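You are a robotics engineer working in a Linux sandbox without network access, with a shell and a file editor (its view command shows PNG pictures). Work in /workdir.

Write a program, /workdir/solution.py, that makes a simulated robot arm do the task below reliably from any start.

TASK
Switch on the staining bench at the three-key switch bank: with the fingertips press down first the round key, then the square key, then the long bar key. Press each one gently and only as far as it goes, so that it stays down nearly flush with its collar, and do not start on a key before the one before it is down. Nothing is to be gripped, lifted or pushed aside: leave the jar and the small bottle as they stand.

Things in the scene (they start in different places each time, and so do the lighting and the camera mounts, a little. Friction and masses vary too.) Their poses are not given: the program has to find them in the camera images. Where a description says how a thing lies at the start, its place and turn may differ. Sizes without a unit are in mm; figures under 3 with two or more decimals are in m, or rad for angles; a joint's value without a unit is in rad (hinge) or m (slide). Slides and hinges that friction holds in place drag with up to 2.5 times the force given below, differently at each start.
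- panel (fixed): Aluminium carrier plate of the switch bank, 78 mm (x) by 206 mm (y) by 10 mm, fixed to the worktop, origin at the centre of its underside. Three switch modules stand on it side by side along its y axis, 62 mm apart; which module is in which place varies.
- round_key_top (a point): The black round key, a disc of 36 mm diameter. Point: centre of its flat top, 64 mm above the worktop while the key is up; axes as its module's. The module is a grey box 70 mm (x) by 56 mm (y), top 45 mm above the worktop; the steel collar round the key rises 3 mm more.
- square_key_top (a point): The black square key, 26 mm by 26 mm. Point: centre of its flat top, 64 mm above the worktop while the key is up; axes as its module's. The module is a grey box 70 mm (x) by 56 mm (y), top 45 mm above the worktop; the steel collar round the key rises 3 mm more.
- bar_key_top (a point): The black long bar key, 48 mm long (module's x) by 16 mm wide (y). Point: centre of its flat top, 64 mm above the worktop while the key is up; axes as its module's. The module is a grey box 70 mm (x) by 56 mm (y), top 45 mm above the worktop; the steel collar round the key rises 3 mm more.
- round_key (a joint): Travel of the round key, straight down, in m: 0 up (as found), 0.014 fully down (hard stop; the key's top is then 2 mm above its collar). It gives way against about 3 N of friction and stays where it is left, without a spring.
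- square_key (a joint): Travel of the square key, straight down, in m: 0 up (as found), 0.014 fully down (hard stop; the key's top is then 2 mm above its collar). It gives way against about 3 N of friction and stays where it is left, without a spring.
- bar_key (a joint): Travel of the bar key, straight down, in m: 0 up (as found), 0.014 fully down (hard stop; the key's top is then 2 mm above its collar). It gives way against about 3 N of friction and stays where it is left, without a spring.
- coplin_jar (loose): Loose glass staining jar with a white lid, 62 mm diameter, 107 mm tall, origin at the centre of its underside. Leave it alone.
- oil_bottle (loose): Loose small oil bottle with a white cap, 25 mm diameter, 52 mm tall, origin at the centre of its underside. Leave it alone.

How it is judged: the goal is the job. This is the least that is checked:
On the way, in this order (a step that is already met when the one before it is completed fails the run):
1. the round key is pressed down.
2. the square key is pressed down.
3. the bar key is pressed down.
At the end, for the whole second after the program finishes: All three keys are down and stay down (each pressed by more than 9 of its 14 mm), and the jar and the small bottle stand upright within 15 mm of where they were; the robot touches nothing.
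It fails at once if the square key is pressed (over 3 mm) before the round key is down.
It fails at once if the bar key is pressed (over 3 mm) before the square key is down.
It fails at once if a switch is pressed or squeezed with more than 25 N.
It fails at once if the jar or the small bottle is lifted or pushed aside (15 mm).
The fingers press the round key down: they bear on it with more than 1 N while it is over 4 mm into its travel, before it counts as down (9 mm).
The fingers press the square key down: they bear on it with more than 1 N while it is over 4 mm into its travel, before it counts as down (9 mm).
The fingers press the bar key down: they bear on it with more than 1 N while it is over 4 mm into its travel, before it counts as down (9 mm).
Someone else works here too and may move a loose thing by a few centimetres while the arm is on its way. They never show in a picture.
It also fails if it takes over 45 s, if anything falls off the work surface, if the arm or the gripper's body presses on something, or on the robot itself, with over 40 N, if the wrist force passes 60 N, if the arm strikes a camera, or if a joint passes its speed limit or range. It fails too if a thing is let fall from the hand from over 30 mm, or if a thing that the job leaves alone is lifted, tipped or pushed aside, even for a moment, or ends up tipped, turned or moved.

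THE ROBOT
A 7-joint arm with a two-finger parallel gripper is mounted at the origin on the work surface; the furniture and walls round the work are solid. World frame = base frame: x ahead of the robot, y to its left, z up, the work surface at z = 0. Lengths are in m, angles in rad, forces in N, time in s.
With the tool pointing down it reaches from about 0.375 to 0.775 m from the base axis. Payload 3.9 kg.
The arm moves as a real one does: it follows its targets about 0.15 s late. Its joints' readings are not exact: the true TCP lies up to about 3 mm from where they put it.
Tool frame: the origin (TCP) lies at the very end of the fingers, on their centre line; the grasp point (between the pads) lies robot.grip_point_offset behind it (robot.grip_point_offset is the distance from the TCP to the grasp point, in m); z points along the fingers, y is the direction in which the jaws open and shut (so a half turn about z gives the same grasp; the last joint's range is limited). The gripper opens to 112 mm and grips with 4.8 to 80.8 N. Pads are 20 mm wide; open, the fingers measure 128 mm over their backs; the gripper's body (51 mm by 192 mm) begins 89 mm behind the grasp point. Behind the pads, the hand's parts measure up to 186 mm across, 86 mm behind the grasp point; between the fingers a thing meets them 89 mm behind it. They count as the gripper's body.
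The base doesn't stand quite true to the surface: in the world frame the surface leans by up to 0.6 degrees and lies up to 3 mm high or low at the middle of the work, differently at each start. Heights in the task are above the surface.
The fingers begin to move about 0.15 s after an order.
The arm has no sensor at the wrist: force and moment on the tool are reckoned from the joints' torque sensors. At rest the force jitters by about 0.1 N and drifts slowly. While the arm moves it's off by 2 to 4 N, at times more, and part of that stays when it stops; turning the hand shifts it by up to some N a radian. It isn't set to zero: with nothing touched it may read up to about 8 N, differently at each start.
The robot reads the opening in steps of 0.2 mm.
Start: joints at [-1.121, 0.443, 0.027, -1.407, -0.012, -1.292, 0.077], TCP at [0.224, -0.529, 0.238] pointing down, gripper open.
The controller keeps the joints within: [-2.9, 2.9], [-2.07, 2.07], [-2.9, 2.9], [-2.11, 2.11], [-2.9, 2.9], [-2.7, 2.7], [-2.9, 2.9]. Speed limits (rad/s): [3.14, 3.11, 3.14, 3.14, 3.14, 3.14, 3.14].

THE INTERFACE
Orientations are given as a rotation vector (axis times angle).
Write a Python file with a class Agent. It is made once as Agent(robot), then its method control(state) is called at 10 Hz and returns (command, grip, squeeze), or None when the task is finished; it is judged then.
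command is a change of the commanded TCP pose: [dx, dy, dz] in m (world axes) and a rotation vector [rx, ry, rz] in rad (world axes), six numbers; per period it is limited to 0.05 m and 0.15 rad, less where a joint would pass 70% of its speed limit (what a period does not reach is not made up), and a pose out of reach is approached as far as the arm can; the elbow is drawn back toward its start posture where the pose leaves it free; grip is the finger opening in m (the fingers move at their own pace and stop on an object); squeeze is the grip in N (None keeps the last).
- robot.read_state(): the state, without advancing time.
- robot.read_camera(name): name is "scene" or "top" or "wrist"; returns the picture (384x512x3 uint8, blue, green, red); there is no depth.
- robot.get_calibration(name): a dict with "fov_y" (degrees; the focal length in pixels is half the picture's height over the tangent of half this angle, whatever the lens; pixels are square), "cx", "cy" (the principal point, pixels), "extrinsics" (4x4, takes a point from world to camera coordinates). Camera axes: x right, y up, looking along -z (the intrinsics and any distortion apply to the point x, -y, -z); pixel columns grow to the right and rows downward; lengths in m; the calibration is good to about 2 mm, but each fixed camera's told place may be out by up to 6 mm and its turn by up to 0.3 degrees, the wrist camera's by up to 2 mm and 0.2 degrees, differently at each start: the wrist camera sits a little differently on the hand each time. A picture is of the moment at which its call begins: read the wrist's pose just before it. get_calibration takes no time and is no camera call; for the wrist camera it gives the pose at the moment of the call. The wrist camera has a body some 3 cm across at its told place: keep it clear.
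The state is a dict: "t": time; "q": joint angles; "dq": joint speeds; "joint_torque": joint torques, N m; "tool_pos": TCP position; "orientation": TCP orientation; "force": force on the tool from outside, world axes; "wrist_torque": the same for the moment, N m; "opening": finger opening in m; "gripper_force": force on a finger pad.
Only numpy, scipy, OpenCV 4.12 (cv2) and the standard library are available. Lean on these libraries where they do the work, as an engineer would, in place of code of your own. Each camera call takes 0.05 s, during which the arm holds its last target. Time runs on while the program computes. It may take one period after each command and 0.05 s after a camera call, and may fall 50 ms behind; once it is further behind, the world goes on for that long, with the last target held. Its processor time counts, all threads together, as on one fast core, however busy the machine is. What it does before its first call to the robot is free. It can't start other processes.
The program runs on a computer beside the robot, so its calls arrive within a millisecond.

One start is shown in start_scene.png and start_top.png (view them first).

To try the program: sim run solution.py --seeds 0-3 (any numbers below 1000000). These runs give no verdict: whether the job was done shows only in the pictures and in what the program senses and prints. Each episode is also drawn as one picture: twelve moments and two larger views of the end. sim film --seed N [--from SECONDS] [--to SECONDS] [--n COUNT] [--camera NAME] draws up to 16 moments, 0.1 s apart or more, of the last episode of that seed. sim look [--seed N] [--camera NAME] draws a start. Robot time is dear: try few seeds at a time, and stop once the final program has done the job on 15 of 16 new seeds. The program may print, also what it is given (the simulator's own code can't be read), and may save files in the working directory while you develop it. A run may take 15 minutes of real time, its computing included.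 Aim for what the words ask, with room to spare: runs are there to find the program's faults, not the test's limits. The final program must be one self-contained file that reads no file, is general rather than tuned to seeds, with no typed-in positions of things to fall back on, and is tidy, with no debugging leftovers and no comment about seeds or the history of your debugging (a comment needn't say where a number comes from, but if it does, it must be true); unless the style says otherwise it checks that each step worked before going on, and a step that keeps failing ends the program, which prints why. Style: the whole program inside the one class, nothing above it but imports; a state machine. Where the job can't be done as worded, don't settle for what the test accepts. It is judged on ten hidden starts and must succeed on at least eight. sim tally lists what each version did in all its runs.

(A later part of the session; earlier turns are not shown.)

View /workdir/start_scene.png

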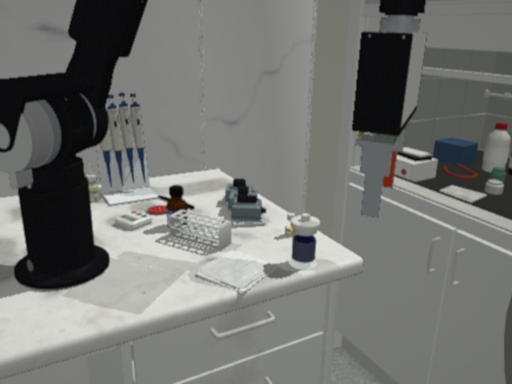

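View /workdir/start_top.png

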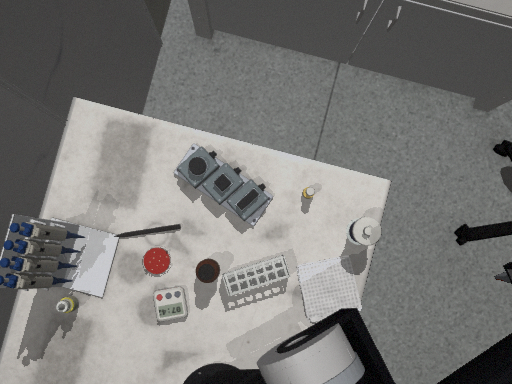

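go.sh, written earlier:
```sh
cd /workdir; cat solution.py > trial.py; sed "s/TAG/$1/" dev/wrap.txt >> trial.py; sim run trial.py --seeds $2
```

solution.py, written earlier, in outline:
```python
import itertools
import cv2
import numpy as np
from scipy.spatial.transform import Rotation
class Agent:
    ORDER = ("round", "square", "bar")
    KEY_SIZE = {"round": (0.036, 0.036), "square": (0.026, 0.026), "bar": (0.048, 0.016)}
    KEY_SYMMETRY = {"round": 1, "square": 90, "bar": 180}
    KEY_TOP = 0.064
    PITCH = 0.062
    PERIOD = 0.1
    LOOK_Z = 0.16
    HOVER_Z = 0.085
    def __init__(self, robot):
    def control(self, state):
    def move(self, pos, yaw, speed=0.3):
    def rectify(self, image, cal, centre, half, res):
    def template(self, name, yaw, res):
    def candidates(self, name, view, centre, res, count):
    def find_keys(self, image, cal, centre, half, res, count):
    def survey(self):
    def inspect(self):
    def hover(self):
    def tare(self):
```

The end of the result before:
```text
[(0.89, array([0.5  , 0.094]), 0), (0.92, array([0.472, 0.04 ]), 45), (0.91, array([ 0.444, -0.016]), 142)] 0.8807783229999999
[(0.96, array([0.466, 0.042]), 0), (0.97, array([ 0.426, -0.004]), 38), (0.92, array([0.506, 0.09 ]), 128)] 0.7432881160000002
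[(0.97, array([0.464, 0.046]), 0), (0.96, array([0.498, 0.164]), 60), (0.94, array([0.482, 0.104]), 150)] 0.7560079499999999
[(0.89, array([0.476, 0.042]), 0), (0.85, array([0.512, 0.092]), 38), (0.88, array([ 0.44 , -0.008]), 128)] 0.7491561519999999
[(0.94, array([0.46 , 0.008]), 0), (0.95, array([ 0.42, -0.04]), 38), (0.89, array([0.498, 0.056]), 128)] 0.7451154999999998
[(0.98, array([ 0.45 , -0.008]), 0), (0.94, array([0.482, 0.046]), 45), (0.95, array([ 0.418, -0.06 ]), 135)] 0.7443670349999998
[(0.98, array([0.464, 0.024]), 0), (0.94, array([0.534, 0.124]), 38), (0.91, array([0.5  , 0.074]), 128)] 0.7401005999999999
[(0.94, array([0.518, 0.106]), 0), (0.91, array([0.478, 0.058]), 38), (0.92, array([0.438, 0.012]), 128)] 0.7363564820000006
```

```bash
cd /workdir; bash dev/go.sh a 0-1; ls pics; python3 -c "import matplotlib; print('mpl')"
```

```text
seed 0: ran (27.17 s, 0.97 s of it while the program computed)
  peaks (forces smoothed over 0.04 s; joint_speed as a share of its limit): {'wrist_N': 22.03, 'joint_speed': 0.26}
  printed:
    {'round': (0.9607905149459839, array([0.466, 0.042]), np.float64(0.0)), 'square': (0.9644641876220703, array([ 0.426, -0.004]), np.float64(0.6544984694978736)), 'bar': (0.9130370616912842, array([0.506, 0.09 ]), np.float64(2.2252947962927703))}
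    {'round': (0.9433738589286804, array([0.462     , 0.04566667]), np.float64(0.0)), 'square': (0.9265108108520508, array([ 0.423     , -0.00233333]), np.float64(0.6544984694978736)), 'bar': (0.8718613386154175, array([0.501     , 0.09266667]), np.float64(2.2252947962927703))}
    dev/log_a_0b5bbebf.pkl
seed 1: ran (30.17 s, 0.88 s of it while the program computed)
  peaks (forces smoothed over 0.04 s; joint_speed as a share of its limit): {'wrist_N': 17.66, 'joint_speed': 0.25}
  printed:
    {'round': (0.9756050705909729, array([0.464, 0.046]), np.float64(0.0)), 'square': (0.9553506970405579, array([0.498, 0.164]), np.float64(1.0471975511965976)), 'bar': (0.9352618455886841, array([0.482, 0.104]), np.float64(2.6179938779914944))}
    {'round': (0.9500513076782227, array([0.46833333, 0.04266667]), np.float64(0.0)), 'square': (0.9298738837242126, array([0.50233333, 0.15966667]), np.float64(1.0471975511965976)), 'bar': (0.9735357165336609, array([0.48533333, 0.10166667]), np.float64(2.6179938779914944))}
    dev/log_a_00826a65.pkl
seed 0 drawn, picture: /workdir/pics/film_10_0.png
seed 1 drawn, picture: /workdir/pics/film_10_1.png
2 run
film_10_0.png
film_10_1.png
Traceback (most recent call last):
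  File "<string>", line 1, in <module>
    import matplotlib; print('mpl')
    ^^^^^^^^^^^^^^^^^
ModuleNotFoundError: No module named 'matplotlib'
```

View /workdir/pics/film_10_0.png

```bash
cd /workdir; cat > dev/l.py <<'E'
import pickle,sys,numpy as np,cv2,glob
np.set_printoptions(precision=2,suppress=True,linewidth=160)
L=pickle.load(open(sys.argv[1],'rb'))
for ph,s,o in L['st']:
    print('%5.2f %-9s'%(s['t'],ph),s['tool_pos']*1e3,s['force'],'%.1f'%(s['opening']*1e3),None if o is None else round(o[0][2]*1e3,2))
E
python3 dev/l.py dev/log_a_0b5bbebf.pkl; python3 -c "
import pickle,glob,cv2,numpy as np
cv2.imwrite('dev/w.png',cv2.resize(np.hstack([pickle.load(open(f,'rb'))['im'][1][2] for f in glob.glob('dev/log_a*')]),None,fx=1.6,fy=1.6))"
```

View /workdir/dev/w.png

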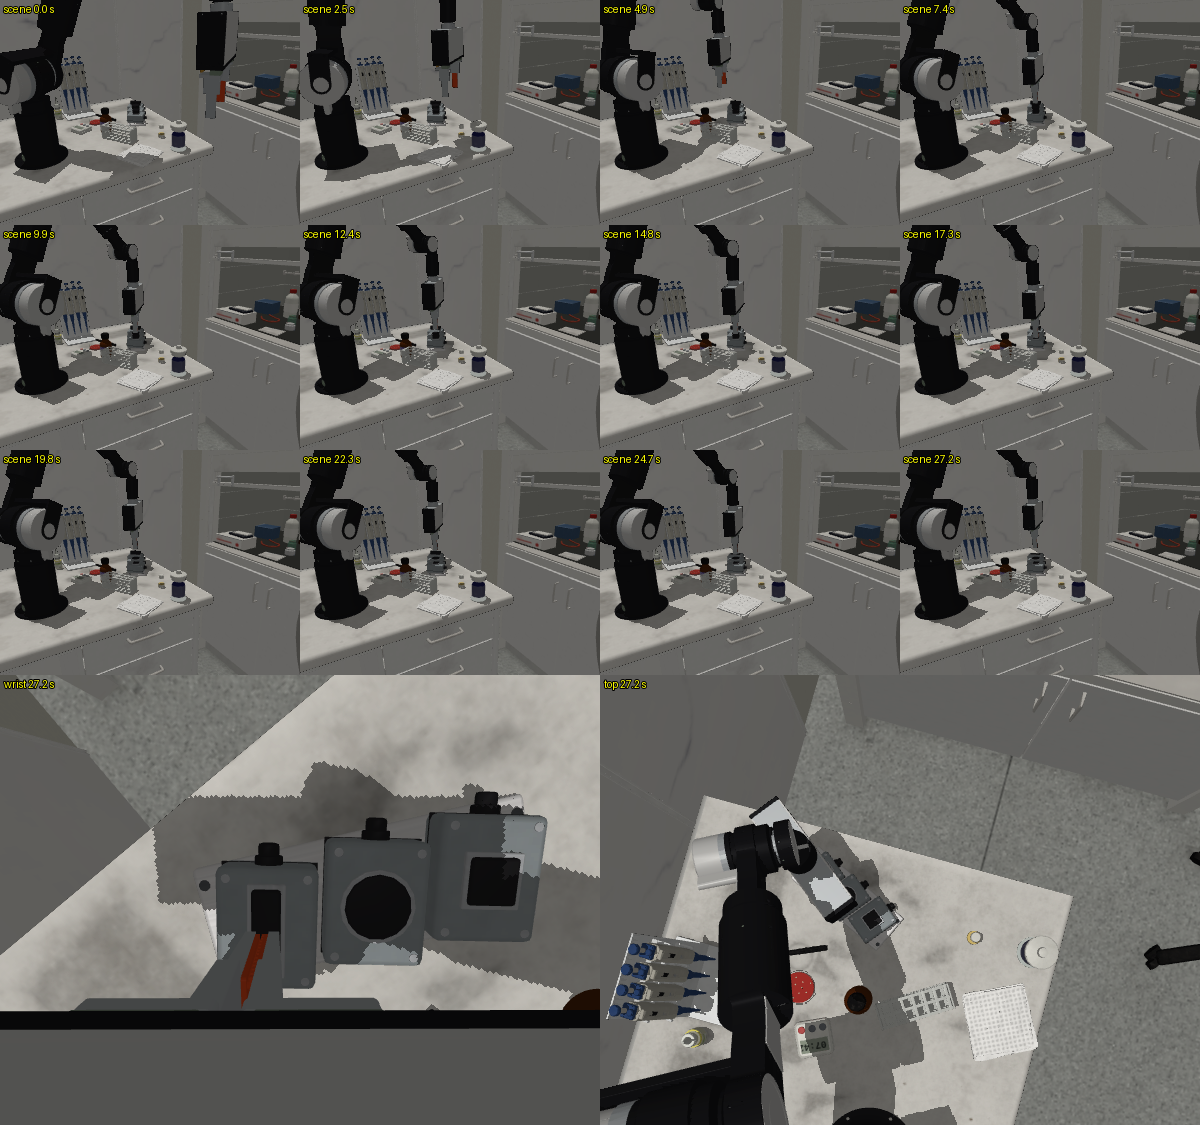

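```text
 0.00 survey    [ 224.25 -529.07  237.84] [ 1.91  2.18 -3.55] 112.1 0.0
 0.94 inspect*  [ 224.42 -529.4   238.13] [ 1.95  2.07 -3.79] 112.1 -0.31
 1.04 inspect*  [ 224.42 -529.4   238.13] [ 1.97  2.13 -3.76] 112.1 -0.91
 1.14 inspect*  [ 224.62 -528.92  238.98] [ 1.85  1.45 -3.87] 112.1 -1.45
 1.24 inspect*  [ 226.53 -523.3   238.17] [ 1.53  1.29 -3.92] 112.1 -1.95
 1.34 inspect*  [ 230.12 -512.6   236.5 ] [ 1.01  1.19 -3.46] 112.1 -2.4
 1.44 inspect*  [ 234.41 -498.69  234.96] [ 1.77  2.09 -3.54] 112.1 -2.8
 1.54 inspect*  [ 240.45 -481.15  232.95] [ 0.46  1.33 -4.01] 112.1 -3.16
 1.64 inspect*  [ 247.43 -460.29  230.46] [ 2.78  1.79 -3.85] 112.1 -3.47
 1.74 inspect*  [ 255.31 -436.43  227.6 ] [ 2.99  2.33 -4.78] 112.1 -3.73
 1.84 inspect*  [ 263.27 -410.27  224.45] [ 0.51  2.16 -4.25] 112.1 -3.94
 1.94 inspect*  [ 271.2  -382.25  221.04] [ 1.14  2.63 -4.05] 112.1 -4.11
 2.04 inspect*  [ 281.3  -351.65  217.25] [ 1.22  2.71 -4.92] 112.1 -4.23
 2.14 inspect*  [ 292.46 -319.18  213.22] [ 1.26  2.77 -5.29] 112.1 -4.3
 2.24 inspect*  [ 303.79 -285.62  209.04] [ 0.77  2.39 -3.96] 112.1 -4.32
 2.34 inspect*  [ 315.24 -251.36  204.78] [ 1.45  2.21 -5.58] 112.1 -4.3
 2.44 inspect*  [ 326.68 -216.8   200.48] [ 1.17  2.63 -4.34] 112.1 -4.23
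 2.54 inspect*  [ 338.01 -182.31  196.2 ] [ 0.41  2.67 -4.07] 112.1 -4.11
 2.64 inspect*  [ 349.12 -148.14  191.95] [ 1.97  2.52 -3.74] 112.1 -3.94
 2.74 inspect*  [ 359.8  -115.21  187.89] [ 0.28  2.61 -4.7 ] 112.1 -3.73
 2.84 inspect*  [370.45 -83.39 185.59] [ 0.23  1.94 -4.44] 112.1 -3.47
 2.94 inspect*  [380.42 -52.99 183.19] [ 1.95  2.99 -2.91] 112.1 -3.16
 3.04 inspect*  [386.94 -24.47 178.36] [ 1.18  4.   -4.04] 112.1 -2.8
 3.14 inspect*  [394.24   1.57 174.49] [-0.07  0.67 -4.48] 112.1 -2.4
 3.24 inspect*  [401.9   25.09 171.63] [ 0.78  2.45 -3.5 ] 112.1 -1.95
 3.34 inspect*  [408.43  45.62 169.07] [-0.02  2.73 -4.23] 112.1 -1.45
 3.44 inspect*  [413.83  62.76 166.92] [-0.55  2.73 -4.09] 112.1 -0.91
 3.54 inspect*  [418.04  76.6  165.23] [-0.23  3.42 -4.55] 112.1 -0.31
 3.64 inspect*  [421.82  88.04 163.74] [ 0.71  2.46 -5.39] 112.1 0.0
 3.74 inspect*  [423.98  93.51 162.24] [ 0.08  3.34 -5.07] 112.1 0.0
 3.84 inspect*  [424.99  94.17 161.33] [ 0.11  2.15 -4.53] 112.1 0.0
 3.94 inspect*  [425.7   93.74 161.04] [-0.28  2.47 -4.38] 112.1 0.0
 4.04 inspect*  [426.24  93.24 160.99] [-0.2   2.78 -4.11] 112.1 0.0
 4.14 inspect   [426.16  93.75 160.84] [-0.07  2.97 -4.06] 112.1 0.0
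 4.47 hover     [425.98  94.67 160.66] [ 0.16  2.84 -4.72] 112.1 0.0
 4.57 tare*     [426.02  94.61 160.69] [ 0.19  2.76 -4.55] 109.2 -1.27
 4.67 tare*     [425.99  94.38 160.54] [-0.17  2.9  -4.64] 98.5 -3.55
 4.77 tare*     [426.53  93.83 159.53] [-0.06  2.83 -4.39] 86.1 -5.41
 4.87 tare*     [427.96  92.2  156.81] [-0.37  2.37 -4.23] 73.7 -6.85
 4.97 tare*     [430.21  89.27 152.2 ] [-0.72  2.97 -4.56] 61.3 -7.89
 5.07 tare*     [433.4   85.43 146.11] [ 0.52  2.38 -3.65] 48.6 -8.51
 5.17 tare*     [437.03  81.67 138.86] [-0.78  1.62 -2.83] 36.2 -8.71
 5.27 tare*     [440.88  77.84 130.79] [ 0.24  2.4  -3.34] 23.8 -8.51
 5.37 tare*     [444.9   72.21 122.24] [-0.13  3.39 -3.32] 11.1 -7.89
 5.47 tare*     [448.65  65.78 113.55] [ 0.    2.92 -3.56] 1.7 -6.85
 5.57 tare*     [451.82  59.7  105.18] [ 0.3   2.47 -4.22] 0.4 -5.41
 5.67 tare*     [454.26  54.41  97.58] [ 0.98  2.26 -4.14] 0.4 -3.55
 5.77 tare*     [457.26  50.4   91.83] [ 0.2   2.99 -3.93] 0.4 -1.27
 5.87 tare*     [459.68  47.68  87.88] [ 1.06  3.38 -4.08] 0.4 0.0
 5.97 tare*     [461.    45.82  85.8 ] [ 0.78  2.21 -4.12] 0.4 0.0
 6.07 tare*     [461.75  43.96  85.22] [ 0.67  3.47 -4.5 ] 0.4 0.0
 6.17 tare*     [462.09  43.06  85.19] [ 0.59  3.48 -4.96] 0.4 0.0
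 6.27 tare*     [462.15  43.72  85.18] [ 0.64  3.1  -5.35] 0.4 0.0
 6.37 tare      [462.11  44.57  85.13] [ 1.03  3.45 -4.84] 0.4 0.0
 6.47 press     [462.07  45.15  85.07] [ 0.69  3.28 -4.45] 0.4 -1.0
 6.57 press     [461.97  45.47  84.93] [ 0.63  3.1  -4.5 ] 0.4 -1.0
 6.67 press     [461.97  45.63  84.3 ] [ 0.67  3.52 -4.17] 0.4 -1.0
 6.77 press     [461.95  45.69  83.36] [ 0.3   3.48 -4.54] 0.4 -1.0
 6.87 press     [461.93  45.71  82.35] [-0.17  4.02 -4.7 ] 0.4 -1.0
 6.97 press     [461.96  45.71  81.37] [-0.25  3.58 -4.14] 0.4 -1.0
 7.07 press     [462.03  45.72  80.4 ] [-0.43  3.47 -4.42] 0.4 -1.0
 7.17 press     [462.1   45.73  79.44] [-0.2   3.73 -3.75] 0.4 -1.0
 7.27 press     [462.19  45.74  78.48] [ 0.33  3.98 -4.22] 0.4 -1.0
 7.37 press     [462.29  45.75  77.53] [ 0.29  3.16 -4.26] 0.4 -1.0
 7.47 press     [462.41  45.76  76.59] [ 0.94  2.53 -4.73] 0.4 -1.0
 7.57 press     [462.54  45.8   75.65] [ 1.18  3.18 -4.25] 0.4 -1.0
 7.67 press     [462.67  45.82  74.7 ] [ 1.57  3.53 -4.5 ] 0.4 -1.0
 7.77 press     [462.82  45.84  73.77] [ 1.79  3.7  -4.71] 0.4 -1.0
 7.87 press     [462.97  45.88  72.83] [ 1.83  3.52 -4.15] 0.4 -1.0
 7.97 press     [463.14  45.9   71.91] [ 1.46  3.13 -4.28] 0.4 -1.0
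 8.07 press     [463.32  45.94  70.98] [ 1.6   3.34 -3.99] 0.4 -1.0
 8.17 press     [463.41  45.94  70.01] [ 1.63  3.39 -3.92] 0.4 -1.0
 8.27 press     [462.67  45.82  68.7 ] [ 0.61  2.87 -3.58] 0.4 -1.0
 8.37 press     [462.34  45.75  67.56] [-0.    2.79  1.57] 0.4 -1.0
 8.47 press     [462.36  45.77  66.88] [-0.7   2.8   2.43] 0.4 -1.0
 8.57 press     [462.35  45.78  65.92] [-0.27  3.27  2.45] 0.4 -1.0
 8.67 press     [462.35  45.78  64.9 ] [-0.7   3.02  2.06] 0.4 -1.0
 8.77 press     [462.35  45.8   63.89] [-0.21  3.04  1.85] 0.4 -1.0
 8.87 press     [462.35  45.81  62.89] [-0.37  3.38  2.05] 0.4 -1.0
 8.97 press     [462.34  45.82  61.89] [-0.78  2.8   2.1 ] 0.4 -1.0
 9.07 press     [462.34  45.83  60.88] [-1.32  2.28  2.04] 0.4 -1.0
 9.17 press     [462.34  45.83  59.88] [-1.03  2.79  1.97] 0.4 -1.0
 9.27 press     [462.34  45.85  58.88] [-1.17  2.86  2.8 ] 0.4 -1.0
 9.37 press     [462.33  45.86  57.88] [-0.3   3.21  2.22] 0.4 -0.4
 9.47 press     [462.34  45.87  56.94] [-0.62  2.75  1.84] 0.4 -0.4
 9.57 press     [462.34  45.87  56.28] [-0.61  2.72  1.67] 0.4 -0.4
 9.67 press     [462.33  45.88  55.81] [-0.89  2.22  1.92] 0.4 -0.4
 9.77 press     [462.34  45.88  55.4 ] [-0.85  2.09  1.8 ] 0.4 -0.4
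 9.87 press     [462.33  45.89  54.99] [-0.55  2.16  1.93] 0.4 -0.4
 9.97 press     [462.32  45.89  54.58] [-0.76  1.63  2.44] 0.4 -0.4
10.07 press     [462.33  45.9   54.19] [-0.85  1.96  2.34] 0.4 -0.4
10.17 press     [462.33  45.9   53.79] [-0.47  2.45  2.5 ] 0.4 -0.4
10.27 press     [462.32  45.9   53.48] [-0.88  2.64  8.99] 0.4 1.35
10.37 hover*    [462.32  45.91  53.48] [-0.49  2.49  7.3 ] 0.4 3.57
10.47 hover*    [462.28  45.9   53.51] [1.87 2.61 1.49] 0.4 5.05
10.57 hover*    [461.56  45.67  53.54] [ 2.05  1.72 -2.23] 0.4 5.79
10.67 hover*    [457.82  44.78  55.58] [ 0.87  1.62 -3.96] 0.4 5.79
10.77 hover*    [459.17  45.06  62.17] [-0.17  2.73 -3.96] 0.4 5.05
10.87 hover*    [460.64  45.5   69.53] [-0.29  2.96 -3.25] 0.4 3.57
10.97 hover*    [461.38  45.77  75.77] [ 0.94  2.97 -4.93] 0.4 1.35
11.07 hover*    [461.74  45.92  80.27] [ 0.22  2.54 -4.76] 0.4 0.0
11.17 hover*    [461.89  45.95  82.7 ] [-0.39  2.11 -5.38] 0.4 0.0
11.27 hover*    [461.84  45.87  83.48] [-0.77  2.13 -5.48] 0.4 0.0
11.37 hover*    [461.79  45.78  83.66] [-0.98  2.12 -5.61] 0.4 0.0
11.47 hover*    [461.84  45.68  83.78] [-0.86  2.2  -5.77] 0.4 0.0
11.57 hover     [461.91  45.6   83.89] [-0.7   2.41 -5.71] 0.4 0.0
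11.67 tare*     [461.97  45.52  83.97] [-0.76  2.38 -5.55] 0.4 0.03
11.77 tare*     [461.98  45.31  84.02] [-0.6   2.39 -5.49] 0.4 0.08
11.87 tare*     [462.1   44.72  84.42] [-0.31  2.67 -6.19] 0.4 0.12
11.97 tare*     [460.39  43.76  85.26] [ 1.4   3.07 -5.35] 0.4 0.15
12.07 tare*     [455.35  39.83  84.91] [ 1.04  2.75 -5.09] 0.4 0.16
12.17 tare*     [450.29  33.09  84.75] [ 0.4   2.85 -5.06] 0.4 0.16
12.27 tare*     [444.78  25.42  84.78] [-1.06  3.83 -4.64] 0.4 0.15
12.37 tare*     [439.14  17.86  84.86] [-0.17  3.32 -2.78] 0.4 0.12
12.47 tare*     [433.79  10.93  84.97] [ 0.9   2.91 -4.28] 0.4 0.08
12.57 tare*     [429.19   5.12  85.06] [ 1.08  3.17 -3.94] 0.4 0.03
12.67 tare*     [425.81   0.92  85.13] [ 0.77  2.79 -4.59] 0.4 0.0
12.77 tare*     [423.99  -1.29  85.13] [ 1.05  3.72 -4.06] 0.4 0.0
12.87 tare*     [423.36  -1.96  85.06] [ 1.42  3.34 -3.96] 0.4 0.0
12.97 tare*     [423.17  -2.1   84.99] [ 1.49  3.07 -3.76] 0.4 0.0
13.07 tare*     [423.09  -2.25  84.97] [ 1.74  3.14 -3.75] 0.4 0.0
13.17 tare      [423.05  -2.39  84.98] [ 1.5   3.2  -3.73] 0.4 0.0
13.27 press     [423.03  -2.5   85.  ] [ 1.45  2.9  -3.91] 0.4 -1.0
13.37 press     [423.01  -2.59  85.  ] [ 1.08  2.82 -3.67] 0.4 -1.0
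13.47 press     [423.58  -2.6   84.93] [ 0.2   3.3  -3.86] 0.4 -1.0
13.57 press     [423.53  -2.64  84.6 ] [ 0.04  3.32 -3.76] 0.4 -1.0
13.67 press     [423.88  -2.63  84.38] [ 0.37  2.9  -3.92] 0.4 -1.0
13.77 press     [424.13  -2.65  83.81] [ 0.89  2.8  -4.15] 0.4 -1.0
13.87 press     [423.8   -2.74  82.13] [ 0.09  3.32 -3.25] 0.4 -1.0
13.97 press     [423.43  -2.84  80.34] [-0.87  3.42 -3.21] 0.4 -1.0
14.07 press     [423.21  -2.92  78.84] [-0.4   3.6  -3.56] 0.4 -1.0
14.17 press     [423.1   -2.98  77.6 ] [-0.2   3.42 -3.28] 0.4 -1.0
14.27 press     [423.05  -3.03  76.49] [-0.58  3.29 -3.38] 0.4 -1.0
14.37 press     [423.03  -3.06  75.44] [-0.29  3.12 -3.46] 0.4 -1.0
14.47 press     [423.01  -2.93  74.42] [-0.02  2.33 -3.42] 0.4 -1.0
14.57 press     [423.02  -2.55  73.42] [-0.48  2.15 -3.55] 0.4 -1.0
14.67 press     [423.03  -2.35  72.42] [ 0.15  2.5  -4.  ] 0.4 -1.0
14.77 press     [423.02  -2.27  71.41] [ 0.1   2.63 -4.21] 0.4 -1.0
14.87 press     [423.02  -2.24  70.42] [ 0.19  2.21 -3.96] 0.4 -1.0
14.97 press     [423.02  -2.24  69.41] [ 0.33  2.35 -4.03] 0.4 -1.0
15.07 press     [423.02  -2.24  68.41] [ 0.07  2.19 -3.83] 0.4 -1.0
15.17 press     [423.02  -2.25  67.41] [-0.66  2.   -3.63] 0.4 -1.0
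15.27 press     [423.03  -2.24  66.54] [-0.82  2.18 -0.72] 0.4 -1.0
15.37 press     [423.03  -2.23  65.55] [-0.64  2.09 -1.21] 0.4 -1.0
15.47 press     [423.02  -2.22  64.5 ] [-1.01  2.29 -1.4 ] 0.4 -1.0
15.57 press     [423.03  -2.22  63.46] [-0.63  1.84 -1.42] 0.4 -1.0
15.67 press     [423.02  -2.2   62.43] [ 0.33  2.46 -1.78] 0.4 -1.0
15.77 press     [423.02  -2.19  61.42] [ 0.55  3.04 -1.62] 0.4 -1.0
15.87 press     [423.02  -2.19  60.41] [-0.21  3.43 -1.43] 0.4 -1.0
15.97 press     [423.03  -2.18  59.41] [-0.04  4.16 -1.5 ] 0.4 -1.0
16.07 press     [423.02  -2.18  58.41] [-0.18  4.22 -1.4 ] 0.4 -1.0
16.17 press     [423.02  -2.17  57.4 ] [-0.27  4.4  -1.62] 0.4 -0.4
16.27 press     [423.03  -2.16  56.47] [-0.29  4.31 -0.91] 0.4 -0.4
16.37 press     [423.02  -2.16  55.83] [-1.04  4.26 -0.84] 0.4 -0.4
16.47 press     [423.02  -2.16  55.38] [-0.46  4.41 -1.12] 0.4 -0.4
16.57 press     [423.02  -2.16  54.98] [-0.18  4.81 -1.32] 0.4 -0.4
16.67 press     [423.02  -2.16  54.58] [-0.46  5.09 -1.46] 0.4 -0.4
16.77 press     [423.02  -2.15  54.17] [-0.57  5.19 -1.73] 0.4 -0.4
16.87 press     [423.02  -2.16  53.77] [-0.26  5.17 -1.57] 0.4 -0.4
16.97 press     [423.02  -2.15  53.37] [-0.29  4.73 -1.74] 0.4 -0.4
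17.07 press     [423.02  -2.15  53.19] [-0.74  5.57  6.6 ] 0.4 -0.4
17.17 press     [423.03  -2.15  53.15] [-1.81  5.86 11.18] 0.4 1.37
17.27 hover*    [423.03  -2.15  53.14] [-1.55  6.03 12.14] 0.4 3.61
17.37 hover*    [423.02  -2.15  53.15] [-0.87  5.87  9.61] 0.4 5.1
17.47 hover*    [422.93  -2.14  53.22] [3.63 4.57 0.99] 0.4 5.85
17.57 hover*    [418.98  -2.54  55.02] [-0.65  2.32 -6.83] 0.4 5.85
17.67 hover*    [419.35  -2.11  61.28] [-1.05  2.16 -5.45] 0.4 5.1
17.77 hover*    [421.31  -2.1   68.91] [-0.59  3.54 -4.55] 0.4 3.61
17.87 hover*    [422.31  -2.08  75.41] [-0.07  3.16 -4.61] 0.4 1.37
17.97 hover*    [422.81  -2.09  80.08] [ 1.15  2.6  -3.61] 0.4 0.0
18.07 hover*    [423.    -2.11  82.6 ] [ 1.5   3.13 -3.22] 0.4 0.0
18.17 hover*    [422.97  -2.15  83.44] [ 1.59  3.05 -3.79] 0.4 0.0
18.27 hover*    [422.89  -2.2   83.6 ] [ 1.18  2.81 -3.93] 0.4 0.0
18.37 hover*    [422.89  -2.24  83.65] [ 1.21  2.48 -3.98] 0.4 0.0
18.47 hover     [422.9   -2.26  83.67] [ 1.33  2.45 -3.88] 0.4 0.0
18.57 tare*     [422.92  -2.27  83.69] [ 1.33  2.51 -3.75] 0.4 0.02
18.67 tare*     [423.05  -2.26  83.77] [ 1.01  2.6  -4.14] 0.4 0.05
18.77 tare*     [424.05  -1.5   84.34] [ 0.66  2.62 -4.44] 0.4 0.07
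18.87 tare*     [426.79   0.44  85.84] [ 0.79  1.37 -4.1 ] 0.4 0.09
18.97 tare*     [431.06   3.74  87.44] [ 1.19  0.91 -3.89] 0.4 0.11
19.07 tare*     [435.91  10.26  86.9 ] [ 0.59  1.22 -4.04] 0.4 0.12
19.17 tare*     [441.6   18.59  85.8 ] [-0.11  3.43 -4.11] 0.4 0.13
19.27 tare*     [448.21  27.37  85.08] [ 0.22  2.48 -4.55] 0.4 0.13
19.37 tare*     [455.47  36.56  84.76] [-1.1   1.25 -5.55] 0.4 0.13
19.47 tare*     [463.05  45.99  84.67] [ 0.79  2.85 -3.65] 0.4 0.12
19.57 tare*     [470.64  55.33  84.7 ] [ 1.4   3.24 -3.64] 0.4 0.11
19.67 tare*     [477.92  64.28  84.77] [-0.01  3.3  -3.05] 0.4 0.09
19.77 tare*     [484.63  72.51  84.84] [ 0.26  2.72 -3.95] 0.4 0.07
19.87 tare*     [490.47  79.68  84.92] [-0.07  2.64 -4.71] 0.4 0.05
19.97 tare*     [495.17  85.45  84.97] [-0.1   3.   -3.51] 0.4 0.02
20.07 tare*     [498.46  89.51  85.01] [ 0.78  3.86 -3.49] 0.4 0.0
20.17 tare*     [500.18  91.61  85.05] [ 0.52  3.52 -3.64] 0.4 0.0
20.27 tare*     [500.78  92.26  85.15] [ 0.33  3.   -4.22] 0.4 0.0
20.37 tare*     [500.98  92.46  85.26] [ 0.16  2.47 -4.01] 0.4 0.0
20.47 tare*     [501.04  92.66  85.28] [ 0.69  2.51 -4.19] 0.4 0.0
20.57 tare      [501.05  92.82  85.26] [ 0.83  2.5  -4.25] 0.4 0.0
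20.67 press     [501.05  92.96  85.25] [ 1.03  2.63 -4.37] 0.4 -1.0
20.77 press     [501.05  93.11  85.23] [ 0.95  2.72 -4.05] 0.4 -1.0
20.87 press     [500.94  93.22  84.91] [ 0.96  2.46 -3.91] 0.4 -1.0
20.97 press     [500.63  93.31  84.06] [ 0.6   2.74 -4.33] 0.4 -1.0
21.07 press     [501.21  93.61  83.27] [ 0.39  2.44 -3.89] 0.4 -1.0
21.17 press     [502.24  94.    82.56] [ 0.19  2.73 -3.54] 0.4 -1.0
21.27 press     [502.45  94.18  81.55] [ 0.48  2.76 -3.1 ] 0.4 -1.0
21.37 press     [501.7   94.09  80.13] [-0.12  3.32 -2.62] 0.4 -1.0
21.47 press     [501.32  94.1   78.9 ] [ 0.05  3.68 -3.74] 0.4 -1.0
21.57 press     [501.16  93.9   77.77] [ 0.53  3.72 -4.42] 0.4 -1.0
21.67 press     [501.15  93.33  76.7 ] [ 0.74  3.61 -4.86] 0.4 -1.0
21.77 press     [501.15  92.97  75.66] [ 1.01  4.01 -4.3 ] 0.4 -1.0
21.87 press     [501.14  92.79  74.63] [ 0.8   3.62 -3.75] 0.4 -1.0
21.97 press     [501.14  92.71  73.61] [ 0.33  3.82 -3.93] 0.4 -1.0
22.07 press     [501.14  92.67  72.61] [ 0.51  3.5  -3.41] 0.4 -1.0
22.17 press     [501.13  92.66  71.61] [ 0.42  3.18 -3.73] 0.4 -1.0
22.27 press     [501.12  92.66  70.6 ] [ 0.05  3.58 -4.05] 0.4 -1.0
22.37 press     [501.13  92.66  69.6 ] [ 0.4   3.87 -3.71] 0.4 -1.0
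22.47 press     [501.13  92.66  68.6 ] [ 0.55  3.77 -3.75] 0.4 -1.0
22.57 press     [501.13  92.65  67.71] [-0.18  3.53  2.05] 0.4 -1.0
22.67 press     [501.15  92.65  67.08] [-0.84  3.2   1.63] 0.4 -1.0
22.77 press     [501.15  92.66  66.11] [-0.58  3.58  1.7 ] 0.4 -1.0
22.87 press     [501.14  92.67  65.11] [-0.62  4.25  1.88] 0.4 -1.0
22.97 press     [501.14  92.68  64.11] [-0.57  3.29  2.1 ] 0.4 -1.0
23.07 press     [501.15  92.69  63.11] [-0.77  2.75  2.4 ] 0.4 -1.0
23.17 press     [501.15  92.7   62.11] [-0.75  3.09  1.78] 0.4 -1.0
23.27 press     [501.14  92.7   61.1 ] [-1.63  3.55  2.  ] 0.4 -1.0
23.37 press     [501.15  92.71  60.11] [-1.35  3.7   2.05] 0.4 -1.0
23.47 press     [501.15  92.72  59.1 ] [-1.43  3.9   2.27] 0.4 -1.0
23.57 press     [501.14  92.73  58.1 ] [-1.08  3.49  2.05] 0.4 -1.0
23.67 press     [501.15  92.73  57.1 ] [-1.49  2.93  2.13] 0.4 -0.4
23.77 press     [501.14  92.74  56.16] [-1.55  2.97  1.91] 0.4 -0.4
23.87 press     [501.15  92.74  55.5 ] [-1.48  3.01  1.69] 0.4 -0.4
23.97 press     [501.14  92.75  55.03] [-1.68  3.43  1.11] 0.4 -0.4
24.07 press     [501.15  92.75  54.62] [-1.11  3.23  0.85] 0.4 -0.4
24.17 press     [501.15  92.75  54.22] [-0.98  3.3   1.1 ] 0.4 -0.4
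24.27 press     [501.15  92.76  53.82] [-0.7   3.18  1.21] 0.4 -0.4
24.37 press     [501.15  92.76  53.74] [-1.49  3.38  6.9 ] 0.4 -0.4
24.47 press     [501.18  92.76  53.74] [-2.64  3.18  7.73] 0.4 -0.4
24.57 press     [501.16  92.76  53.67] [-3.32  3.9  14.85] 0.4 1.35
24.67 None*     [501.16  92.76  53.64] [-3.6   4.05 17.28] 0.4 3.55
24.77 None*     [501.17  92.76  53.65] [-3.64  4.04 17.26] 0.4 5.02
24.87 None*     [501.11  92.75  53.66] [-0.28  4.46 13.93] 0.4 5.75
24.97 None*     [499.03  92.27  54.34] [ 1.26  2.21 -4.53] 0.4 5.75
25.07 None*     [497.16  91.98  58.87] [ 0.39  2.11 -5.42] 0.4 5.02
25.17 None*     [498.96  92.73  66.67] [ 0.68  2.86 -4.66] 0.4 3.55
25.27 None*     [500.25  93.03  73.75] [ 0.23  1.96 -4.57] 0.4 1.35
25.37 None*     [500.82  93.26  78.75] [ 0.59  2.73 -4.01] 0.4 0.0
25.47 None*     [501.05  93.35  81.43] [ 0.9   2.66 -3.91] 0.4 0.0
25.57 None*     [501.03  93.34  82.32] [ 0.47  2.38 -3.61] 0.4 0.0
25.67 None*     [500.96  93.31  82.52] [ 0.67  2.46 -3.5 ] 0.4 0.0
25.77 None*     [500.96  93.3   82.59] [ 0.56  2.47 -3.27] 0.4 0.0
25.87 None      [500.99  93.28  82.67] [ 0.44  2.55 -3.26] 0.4 None
```

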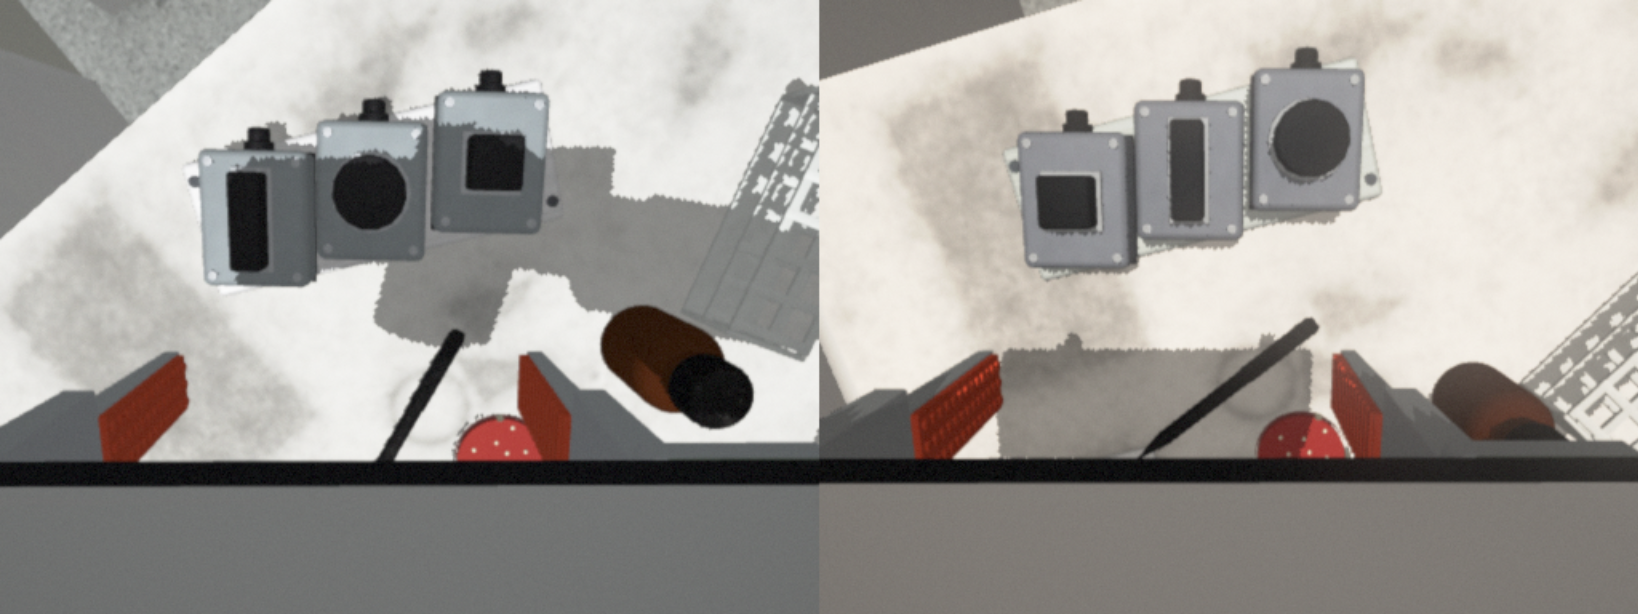

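```bash
cd /workdir; cat > solution.py <<'E'
import itertools

import cv2
import numpy as np
from scipy.spatial.transform import Rotation, Slerp


class Agent:
    """Presses the round, the square and the bar key with the shut fingertips.

    States: survey -> inspect -> (align -> push -> seat -> release) for each key
    -> finish. Each state is a method, called once a period; a queued move is
    played out before the state is called. Lengths in m, forces in N.
    """

    # The switch bank
    ORDER = ("round", "square", "bar")
    KEY_SIZE = {"round": (0.036, 0.036), "square": (0.026, 0.026), "bar": (0.048, 0.016)}
    KEY_SYMMETRY_DEG = {"round": 1, "square": 90, "bar": 180}
    KEY_TOP = 0.064
    STROKE = 0.014
    PITCH = 0.062
    HEIGHT_DOUBT = 0.008        # of a key's top, in the arm's own readings

    # Vision
    MIN_MATCH = 0.6
    PITCH_TOLERANCE = 0.006
    CAMERA_AGREEMENT = 0.02

    # Moves
    PERIOD = 0.1
    OPEN, SHUT, SQUEEZE = 0.112, 0.0, 20.0
    MIN_RADIUS = 0.39
    LOOK_Z = 0.16
    CLEAR_Z = 0.135             # above the jar
    HOVER_Z = 0.085             # above the keys
    MOVE_TOLERANCE = 0.003

    # Pressing; steps are per period
    PUSH_STEP, FEEL_STEP, SEAT_STEP = 0.001, 0.0003, 0.0001
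    FULL_STROKE = 0.0126        # travel after the first felt touch that counts as down
    TOUCH_FORCE = 1.5           # rise over the free reading that marks the key's top
    STOP_FORCE = 2.5            # rise over the sliding reading that marks the hard stop
    MAX_FORCE = 12.0

    MAX_TRIES = 3

    def __init__(self, robot):
        self.robot = robot
        self.phase = self.survey
        self.state = None
        self.pos = self.rot = None      # commanded TCP pose
        self.path = []
        self.grip = self.OPEN
        self.tries = 0
        self.keys = None
        self.yaw = None
        self.todo = list(self.ORDER)
        self.forget_press()

    def control(self, state):
        self.state = state
        if self.pos is None:
            self.pos, self.rot = self.measured_pose()
        if not self.path:
            if self.phase is None:
                return None
            self.phase()
        pos, rot = self.path.pop(0) if self.path else (self.pos, self.rot)
        command = np.r_[pos - self.pos, (rot * self.rot.inv()).as_rotvec()]
        self.pos, self.rot = pos, rot
        return command, self.grip, self.SQUEEZE

    # ------------------------------------------------------------------ states

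    def survey(self):
        """Find the bank with the top camera."""
        cal = self.robot.get_calibration("top")
        image = self.robot.read_camera("top")
        self.keys = self.find_keys(image, cal, *self.footprint(image, cal), res=0.002)
        if self.keys is None:
            self.retry("the top camera does not show the three keys")
            return
        x, y = self.bank_centre()
        bearing = np.arctan2(y, x)
        self.yaw = bearing + (self.keys["bar"]["yaw"] - bearing + np.pi / 2) % np.pi - np.pi / 2
        self.tries = 0
        self.move_to_look()
        self.phase = self.inspect

    def inspect(self):
        """Measure the keys from close by; both cameras must agree on which is which."""
        cal = self.robot.get_calibration("wrist")
        image = self.robot.read_camera("wrist")
        centre, reach = self.bank_centre(), self.PITCH + 0.05
        keys = self.find_keys(image, cal, centre - reach, centre + reach, res=0.001)
        if keys is None or any(np.linalg.norm(keys[n]["xy"] - self.keys[n]["xy"]) > self.CAMERA_AGREEMENT
                               for n in self.ORDER):
            if self.retry("the wrist camera does not confirm the keys"):
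                self.move_to_look()
            return
        self.keys = keys
        self.tries = 0
        self.grip = self.SHUT
        self.move(self.key_xy(), self.CLEAR_Z, settle=0)
        self.move(self.key_xy(), self.HOVER_Z)
        self.phase = self.align

    def align(self):
        """Check that the shut fingers stand over the key."""
        error = np.linalg.norm(self.state["tool_pos"] - np.r_[self.key_xy(), self.HOVER_Z])
        if error > self.MOVE_TOLERANCE or self.state["opening"] > 0.003:
            if self.retry(f"the shut fingers do not get over the {self.todo[0]} key"):
                self.hold(5)
                if error > 3 * self.MOVE_TOLERANCE:
                    self.pos, self.rot = self.measured_pose()
                    self.path = []
                    self.move(self.key_xy(), self.HOVER_Z)
            return
        self.trace = []
        self.phase = self.push

    def push(self):
        """Go down, feel the key's top and push the key to just short of its stop."""
        self.trace.append((self.state["tool_pos"][2], self.state["force"][2]))
        if self.blocked_z is None:
            self.top = self.felt_top()
        if self.overloaded() or self.pos[2] < self.KEY_TOP - self.HEIGHT_DOUBT - self.STROKE:
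            self.back_off(f"the {self.todo[0]} key does not give way as a key should")
            return
        if self.top is None:
            may_bottom = self.pos[2] < self.KEY_TOP + self.HEIGHT_DOUBT - self.FULL_STROKE
            self.step_down(self.FEEL_STEP if may_bottom else self.PUSH_STEP)
            return
        seat_from = self.top - self.FULL_STROKE
        if self.blocked_z is not None:
            seat_from = max(seat_from, self.blocked_z + 0.001)
        if self.pos[2] - seat_from > self.SEAT_STEP:
            self.step_down(min(self.PUSH_STEP, self.pos[2] - seat_from))
            return
        if self.sliding_force is None:
            self.sliding_force = np.median([f for _, f in self.trace[-6:]])
        self.phase = self.seat

    def seat(self):
        """Creep on until the key meets its hard stop, a full stroke below its top."""
        z, force = self.state["tool_pos"][2], self.state["force"][2]
        self.trace.append((z, force))
        travel = self.top - z
        if travel >= self.FULL_STROKE and force > self.sliding_force + self.STOP_FORCE:
            print(f"{self.todo[0]} key down: {travel * 1000:.1f} mm from first touch to its stop")
            self.lift()
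            self.phase = self.release
        elif self.overloaded() or self.top - self.pos[2] > self.STROKE + 0.003:
            self.back_off(f"the {self.todo[0]} key's stop is not where it should be "
                          f"({travel * 1000:.1f} mm of travel)")
        else:
            self.step_down(self.SEAT_STEP)

    def release(self):
        """Check that the fingers have left the key, then go on to the next."""
        if self.state["tool_pos"][2] < self.HOVER_Z - 2 * self.MOVE_TOLERANCE:
            if self.retry(f"the fingers do not come clear of the {self.todo[0]} key"):
                self.hold(3)
            return
        self.todo.pop(0)
        self.tries = 0
        self.forget_press()
        if self.todo:
            self.move(self.key_xy(), self.HOVER_Z)
            self.phase = self.align
        else:
            self.phase = self.finish

    def finish(self):
        """Withdraw upward and end."""
        self.move(self.pos[:2], max(self.pos[2], self.CLEAR_Z))
        self.phase = None

    def retry(self, reason):
        """Count a failed try. True if another is allowed; otherwise the program winds up."""
        self.tries += 1
        if self.tries < self.MAX_TRIES:
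            print(f"Trying again: {reason}")
            return True
        print(f"Giving up: {reason}")
        self.phase = self.finish
        return False

    # ---------------------------------------------------------------- pressing

    def forget_press(self):
        self.trace = []                 # (height, upward force) along the descent
        self.top = None                 # height at which the key was first felt
        self.sliding_force = None
        self.blocked_z = None           # height at which an earlier try ended

    def felt_top(self):
        """Height of the clearest lasting force step where the key's top can be, if any."""
        z, force = np.array(self.trace).T
        steps = [(force[i:i + 3].mean() - force[i - 4:i].mean(), z[i])
                 for i in range(4, len(z) - 2)
                 if abs(z[i] - self.KEY_TOP) < self.HEIGHT_DOUBT + self.PUSH_STEP]
        rise, height = max(steps, default=(0.0, None))
        return height if rise > self.TOUCH_FORCE else None

    def overloaded(self):
        free_force = np.median([f for _, f in self.trace[:10]])
        return self.trace[-1][1] - free_force > self.MAX_FORCE

    def back_off(self, reason):
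        if self.top is not None:
            self.blocked_z = self.state["tool_pos"][2]
        self.lift()
        if self.retry(reason):
            self.hold(3)
            self.phase = self.align

    # ------------------------------------------------------------------ motion

    def measured_pose(self):
        return np.array(self.state["tool_pos"]), Rotation.from_rotvec(self.state["orientation"])

    def key_xy(self):
        return self.keys[self.todo[0]]["xy"]

    def bank_centre(self):
        return np.mean([key["xy"] for key in self.keys.values()], axis=0)

    def tool_down(self):
        return Rotation.from_euler("xz", [np.pi, self.yaw])

    def path_end(self):
        return self.path[-1] if self.path else (self.pos, self.rot)

    def hold(self, periods):
        self.path += [self.path_end()] * periods

    def step_down(self, step):
        self.path.append((self.pos - [0.0, 0.0, step], self.rot))

    def lift(self):
        """Unload the key at once, then rise to the hover height."""
        self.step_down(-0.001)
        self.move(self.pos[:2], self.HOVER_Z, settle=2)

    def move(self, xy, z, settle=4):
        """Queue a smooth move, interpolated round the base axis to stay within reach."""
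        pos, rot = self.path_end()
        goal = np.r_[xy, z]
        distance = np.linalg.norm(goal - pos)
        turn = (self.tool_down() * rot.inv()).magnitude()
        duration = max(0.4 + distance / 0.25, 2.5 * np.sqrt(distance), turn / 0.5)
        u = np.linspace(0.0, 1.0, int(np.ceil(duration / self.PERIOD)) + 1)[1:]
        start, end = (np.array([np.hypot(p[0], p[1]), np.arctan2(p[1], p[0]), p[2]]) for p in (pos, goal))
        slerp = Slerp([0.0, 1.0], Rotation.concatenate([rot, self.tool_down()]))
        for s in u * u * (3 - 2 * u):
            radius, bearing, height = start + s * (end - start)
            self.path.append((np.array([radius * np.cos(bearing), radius * np.sin(bearing), height]), slerp(s)))
        self.hold(settle)

    def move_to_look(self):
        """Bring the wrist camera over the bank; each new try looks from a little further out."""
        pos, rot = self.measured_pose()
        camera = np.linalg.inv(self.robot.get_calibration("wrist")["extrinsics"])[:3, 3]
        offset = rot.inv().apply(camera - pos) - [0.025 * self.tries, 0.0, 0.0]
        xy = self.bank_centre() - self.tool_down().apply(offset)[:2]
        self.move(xy * max(1.0, self.MIN_RADIUS / np.linalg.norm(xy)), self.LOOK_Z, settle=7)

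    # ------------------------------------------------------------------ vision

    def find_keys(self, image, cal, low, high, res):
        """The best-matching row of three keys between the corners low and high, or None."""
        view = self.rectify(image, cal, low, high, res)
        spacing = self.PITCH * np.array([1, 1, 2])
        rows = []
        for row in itertools.product(*(self.candidates(name, view, low, res) for name in self.ORDER)):
            gaps = np.sort([np.linalg.norm(a["xy"] - b["xy"]) for a, b in itertools.combinations(row, 2)])
            if np.abs(gaps - spacing).max() < self.PITCH_TOLERANCE:
                rows.append(row)
        if not rows:
            return None
        return dict(zip(self.ORDER, max(rows, key=lambda row: sum(key["score"] for key in row))))

    def candidates(self, name, view, low, res, count=10):
        """The places in a rectified view that look most like the named key."""
        yaws = np.radians(np.arange(0, self.KEY_SYMMETRY_DEG[name], 7.5))
        scores = []
        for yaw in yaws:
            shape, mask = self.template(name, yaw, res)
            scores.append(cv2.matchTemplate(view, shape, cv2.TM_CCOEFF_NORMED, mask=mask))
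        scores = np.array(scores)
        scores[~(np.abs(scores) <= 1)] = 0      # featureless patches have no valid score
        best = scores.max(axis=0)
        found = []
        for _ in range(count):
            _, score, _, (col, row) = cv2.minMaxLoc(best)
            if score < self.MIN_MATCH:
                break
            found.append({"score": score,
                          "xy": low + (np.array([col, row]) + len(shape) // 2) * res,
                          "yaw": yaws[scores[:, row, col].argmax()]})
            cv2.circle(best, (col, row), round(0.02 / res), -1, cv2.FILLED)
        return found

    def template(self, name, yaw, res):
        """A dark key on a lighter ground, and a mask of the key with a rim round it."""
        half = round(0.03 / res)
        y, x = np.mgrid[-half:half + 1, -half:half + 1] * res
        length, width = self.KEY_SIZE[name]
        if name == "round":
            outside = np.hypot(x, y) - length / 2
        else:
            along, across = x * np.cos(yaw) + y * np.sin(yaw), y * np.cos(yaw) - x * np.sin(yaw)
            outside = np.maximum(np.abs(along) - length / 2, np.abs(across) - width / 2)
        return np.clip(0.5 + outside / res, 0, 1).astype(np.float32), (outside < 0.007).astype(np.float32)

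    def rectify(self, image, cal, low, high, res):
        """Log brightness on the plane of the key tops; columns run along x, rows along y."""
        grid = np.array([[res, 0, low[0]], [0, res, low[1]], [0, 0, 1]])
        size = tuple(int(n) for n in (high - low) / res)
        brightness = np.log(cv2.cvtColor(image, cv2.COLOR_BGR2GRAY).astype(np.float32) + 20)
        return cv2.warpPerspective(brightness, self.homography(image, cal) @ grid, size,
                                   flags=cv2.INTER_LINEAR | cv2.WARP_INVERSE_MAP,
                                   borderMode=cv2.BORDER_REPLICATE)

    def footprint(self, image, cal):
        """Low and high corner of what a picture covers of the plane of the key tops."""
        rows, cols = image.shape[:2]
        corners = np.array([[[0, 0], [cols, 0], [0, rows], [cols, rows]]], dtype=float)
        xy = cv2.perspectiveTransform(corners, np.linalg.inv(self.homography(image, cal)))[0]
        return xy.min(axis=0), xy.max(axis=0)

    def homography(self, image, cal):
        """Takes (x, y) on the plane of the key tops to pixels."""
        focal = image.shape[0] / 2 / np.tan(np.radians(cal["fov_y"]) / 2)
        intrinsics = np.array([[focal, 0, cal["cx"]], [0, focal, cal["cy"]], [0, 0, 1]])
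        plane = np.array([[1, 0, 0], [0, 1, 0], [0, 0, self.KEY_TOP], [0, 0, 1]])
        return intrinsics @ np.diag([1, -1, -1]) @ np.asarray(cal["extrinsics"])[:3] @ plane
E
cat > dev/off.py <<'E'
import sys,pickle,glob,time,numpy as np
sys.path.insert(0,'.')
from solution import Agent
np.set_printoptions(precision=4,suppress=True)
a=Agent(None)
for f in sorted(glob.glob('dev/p*.pkl')):
    d=pickle.load(open(f,'rb'));t=time.process_time()
    k=a.find_keys(d['top'],d['top_cal'],*a.footprint(d['top'],d['top_cal']),.002)
    print([(round(v['score'],2),v['xy'],round(np.degrees(v['yaw']))) for v in k.values()],time.process_time()-t)
E
cat > dev/sum.py <<'E'
import sys,pickle,glob,numpy as np
np.set_printoptions(precision=1,suppress=True)
for f in sorted(glob.glob('dev/log_%s_*'%sys.argv[1])):
    L=pickle.load(open(f,'rb')); S=L['st']
    print(f,'scores',[round(k['score'],2) for k in L['keys'].values()],'imgs',len(L['im']))
    starts=[i for i in range(1,len(S)) if S[i][0]=='push' and S[i-1][0]!='push']
    for i,name in zip(starts,('round','square','bar')):
        j=i
        while S[j][0] in('push','seat'): j+=1
        z=np.array([s[1]['tool_pos'][2] for s in S[i:j+4]])*1e3;F=np.array([s[1]['force'][2] for s in S[i:j+4]])
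        F=F-np.median(F[:10]); ns=sum(s[0]=='seat' for s in S[i:j])
        print('  %-6s zmin %.1f slide %.1f peak %.1f seat_ticks %d stall %.2f xyerr'%(name,z.min(),np.median(F[-ns-10:-ns-4]),F.max(),ns,z[-7]-z[-4]),(S[j-1][1]['tool_pos'][:2]-L['keys'][name]['xy'])*1e3,'tail',F[-9:])
E
python3 dev/off.py && bash dev/go.sh b 0-3 && python3 dev/sum.py b
```

```text
[(0.91, array([0.4981, 0.0951]), 0), (0.91, array([0.4721, 0.0391]), 45), (0.9, array([ 0.4441, -0.0149]), 135)] 1.290230909
[(0.95, array([0.4672, 0.042 ]), 0), (0.96, array([ 0.4272, -0.004 ]), 38), (0.9, array([0.5052, 0.09  ]), 128)] 1.11087276
[(0.96, array([0.4633, 0.045 ]), 0), (0.95, array([0.4973, 0.163 ]), 60), (0.95, array([0.4813, 0.105 ]), 150)] 1.1064090839999996
[(0.88, array([0.475 , 0.0421]), 0), (0.84, array([0.513 , 0.0921]), 38), (0.88, array([ 0.439 , -0.0059]), 128)] 1.1649437660000004
[(0.95, array([0.4591, 0.0085]), 0), (0.94, array([ 0.4191, -0.0395]), 38), (0.88, array([0.4971, 0.0565]), 128)] 1.1646893340000002
[(0.95, array([ 0.4502, -0.0088]), 0), (0.95, array([0.4822, 0.0452]), 45), (0.97, array([ 0.4182, -0.0608]), 135)] 1.2069744409999998
[(0.97, array([0.4638, 0.0236]), 0), (0.93, array([0.5338, 0.1236]), 38), (0.92, array([0.4998, 0.0736]), 135)] 1.1683775689999996
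[(0.92, array([0.5185, 0.1061]), 0), (0.92, array([0.4765, 0.0581]), 38), (0.92, array([0.4365, 0.0121]), 128)] 1.464037962999999
seed 0: ran (30.68 s, 1.48 s of it while the program computed)
  peaks (forces smoothed over 0.04 s; joint_speed as a share of its limit): {'wrist_N': 9.68, 'joint_speed': 0.19}
  printed:
    round key down: 13.8 mm from first touch to its stop
    square key down: 12.9 mm from first touch to its stop
    bar key down: 13.7 mm from first touch to its stop
    dev/log_b_0b5bbebf.pkl
seed 1: ran (32.13 s, 1.23 s of it while the program computed)
  peaks (forces smoothed over 0.04 s; joint_speed as a share of its limit): {'wrist_N': 9.74, 'joint_speed': 0.19}
  printed:
    round key down: 13.5 mm from first touch to its stop
    square key down: 13.6 mm from first touch to its stop
    bar key down: 13.7 mm from first touch to its stop
    dev/log_b_00826a65.pkl
seed 2: ran (30.96 s, 1.56 s of it while the program computed)
  peaks (forces smoothed over 0.04 s; joint_speed as a share of its limit): {'wrist_N': 8.09, 'joint_speed': 0.19}
  printed:
    round key down: 13.7 mm from first touch to its stop
    square key down: 13.6 mm from first touch to its stop
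    bar key down: 13.3 mm from first touch to its stop
    dev/log_b_00eda56c.pkl
seed 3: ran (31.02 s, 0.92 s of it while the program computed)
  peaks (forces smoothed over 0.04 s; joint_speed as a share of its limit): {'wrist_N': 9.67, 'joint_speed': 0.19}
  printed:
    round key down: 13.6 mm from first touch to its stop
    square key down: 13.8 mm from first touch to its stop
    bar key down: 13.3 mm from first touch to its stop
    dev/log_b_080c0443.pkl
seed 0 drawn, picture: /workdir/pics/film_14_0.png
seed 1 drawn, picture: /workdir/pics/film_14_1.png
seed 2 drawn, picture: /workdir/pics/film_14_2.png
seed 3 drawn, picture: /workdir/pics/film_14_3.png
4 run
dev/log_b_00826a65.pkl scores [0.94, 0.95, 0.96] imgs 2
  round  zmin 49.9 slide 3.6 peak 7.5 seat_ticks 17 stall 0.03 xyerr [-0.1 -0.3] tail [ 2.9  3.   4.7  5.9  7.5  6.5  2.4 -1.1 -1. ]
  square zmin 49.6 slide 3.8 peak 6.9 seat_ticks 21 stall 0.04 xyerr [ 0.  -0.3] tail [ 3.   2.9  4.1  5.1  6.9  6.8  6.8  4.7 -0.6]
  bar    zmin 49.7 slide 4.6 peak 8.0 seat_ticks 26 stall 0.03 xyerr [ 0.  -0.9] tail [ 3.6  5.2  5.9  6.9  7.7  8.   8.   5.2 -3.1]
dev/log_b_00eda56c.pkl scores [0.87, 0.8, 0.87] imgs 2
  round  zmin 50.4 slide 2.3 peak 4.8 seat_ticks 18 stall 0.13 xyerr [-0.5 -0.7] tail [ 2.6  2.8  2.7  2.9  4.8  4.2  0.4 -0.2 -1.9]
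  square zmin 50.8 slide 4.8 peak 8.3 seat_ticks 20 stall 0.01 xyerr [ 0.1 -0. ] tail [ 5.6  5.3  6.7  7.1  8.1  8.3  8.3  6.  -1.9]
  bar    zmin 50.0 slide 2.2 peak 6.5 seat_ticks 16 stall 0.04 xyerr [ 0.2 -0. ] tail [ 2.2  2.2  2.8  4.5  6.1  6.5  6.5  2.6 -1.6]
dev/log_b_080c0443.pkl scores [0.71, 0.83, 0.79] imgs 2
  round  zmin 48.8 slide 3.9 peak 7.1 seat_ticks 18 stall 0.02 xyerr [-0.7 -0.6] tail [ 2.9  3.5  5.   5.8  7.1  6.2  2.  -1.4 -2.9]
  square zmin 48.4 slide 5.6 peak 8.1 seat_ticks 22 stall 0.10 xyerr [ 0.2 -0.5] tail [ 5.6  5.8  5.7  7.2  8.1  8.   5.   3.2 -1.7]
  bar    zmin 48.0 slide 2.5 peak 5.5 seat_ticks 18 stall 0.05 xyerr [ 0.2 -0.3] tail [ 2.   2.   2.6  3.8  5.2  5.5  5.5  2.2 -2.6]
dev/log_b_0b5bbebf.pkl scores [0.94, 0.87, 0.91] imgs 2
  round  zmin 53.5 slide 6.7 peak 9.7 seat_ticks 22 stall 0.02 xyerr [ 0.  -0.2] tail [5.6 5.8 7.2 8.2 9.7 8.7 6.2 2.8 0.2]
  square zmin 53.2 slide 1.9 peak 5.9 seat_ticks 13 stall 0.09 xyerr [ 0.1 -0.4] tail [2.5 2.5 2.6 4.3 5.4 5.9 5.8 2.8 0.5]
  bar    zmin 53.8 slide 5.8 peak 8.6 seat_ticks 26 stall 0.02 xyerr [ 0.2 -0.4] tail [ 6.   6.   7.   7.5  8.4  8.6  8.6  6.9 -1.8]
```

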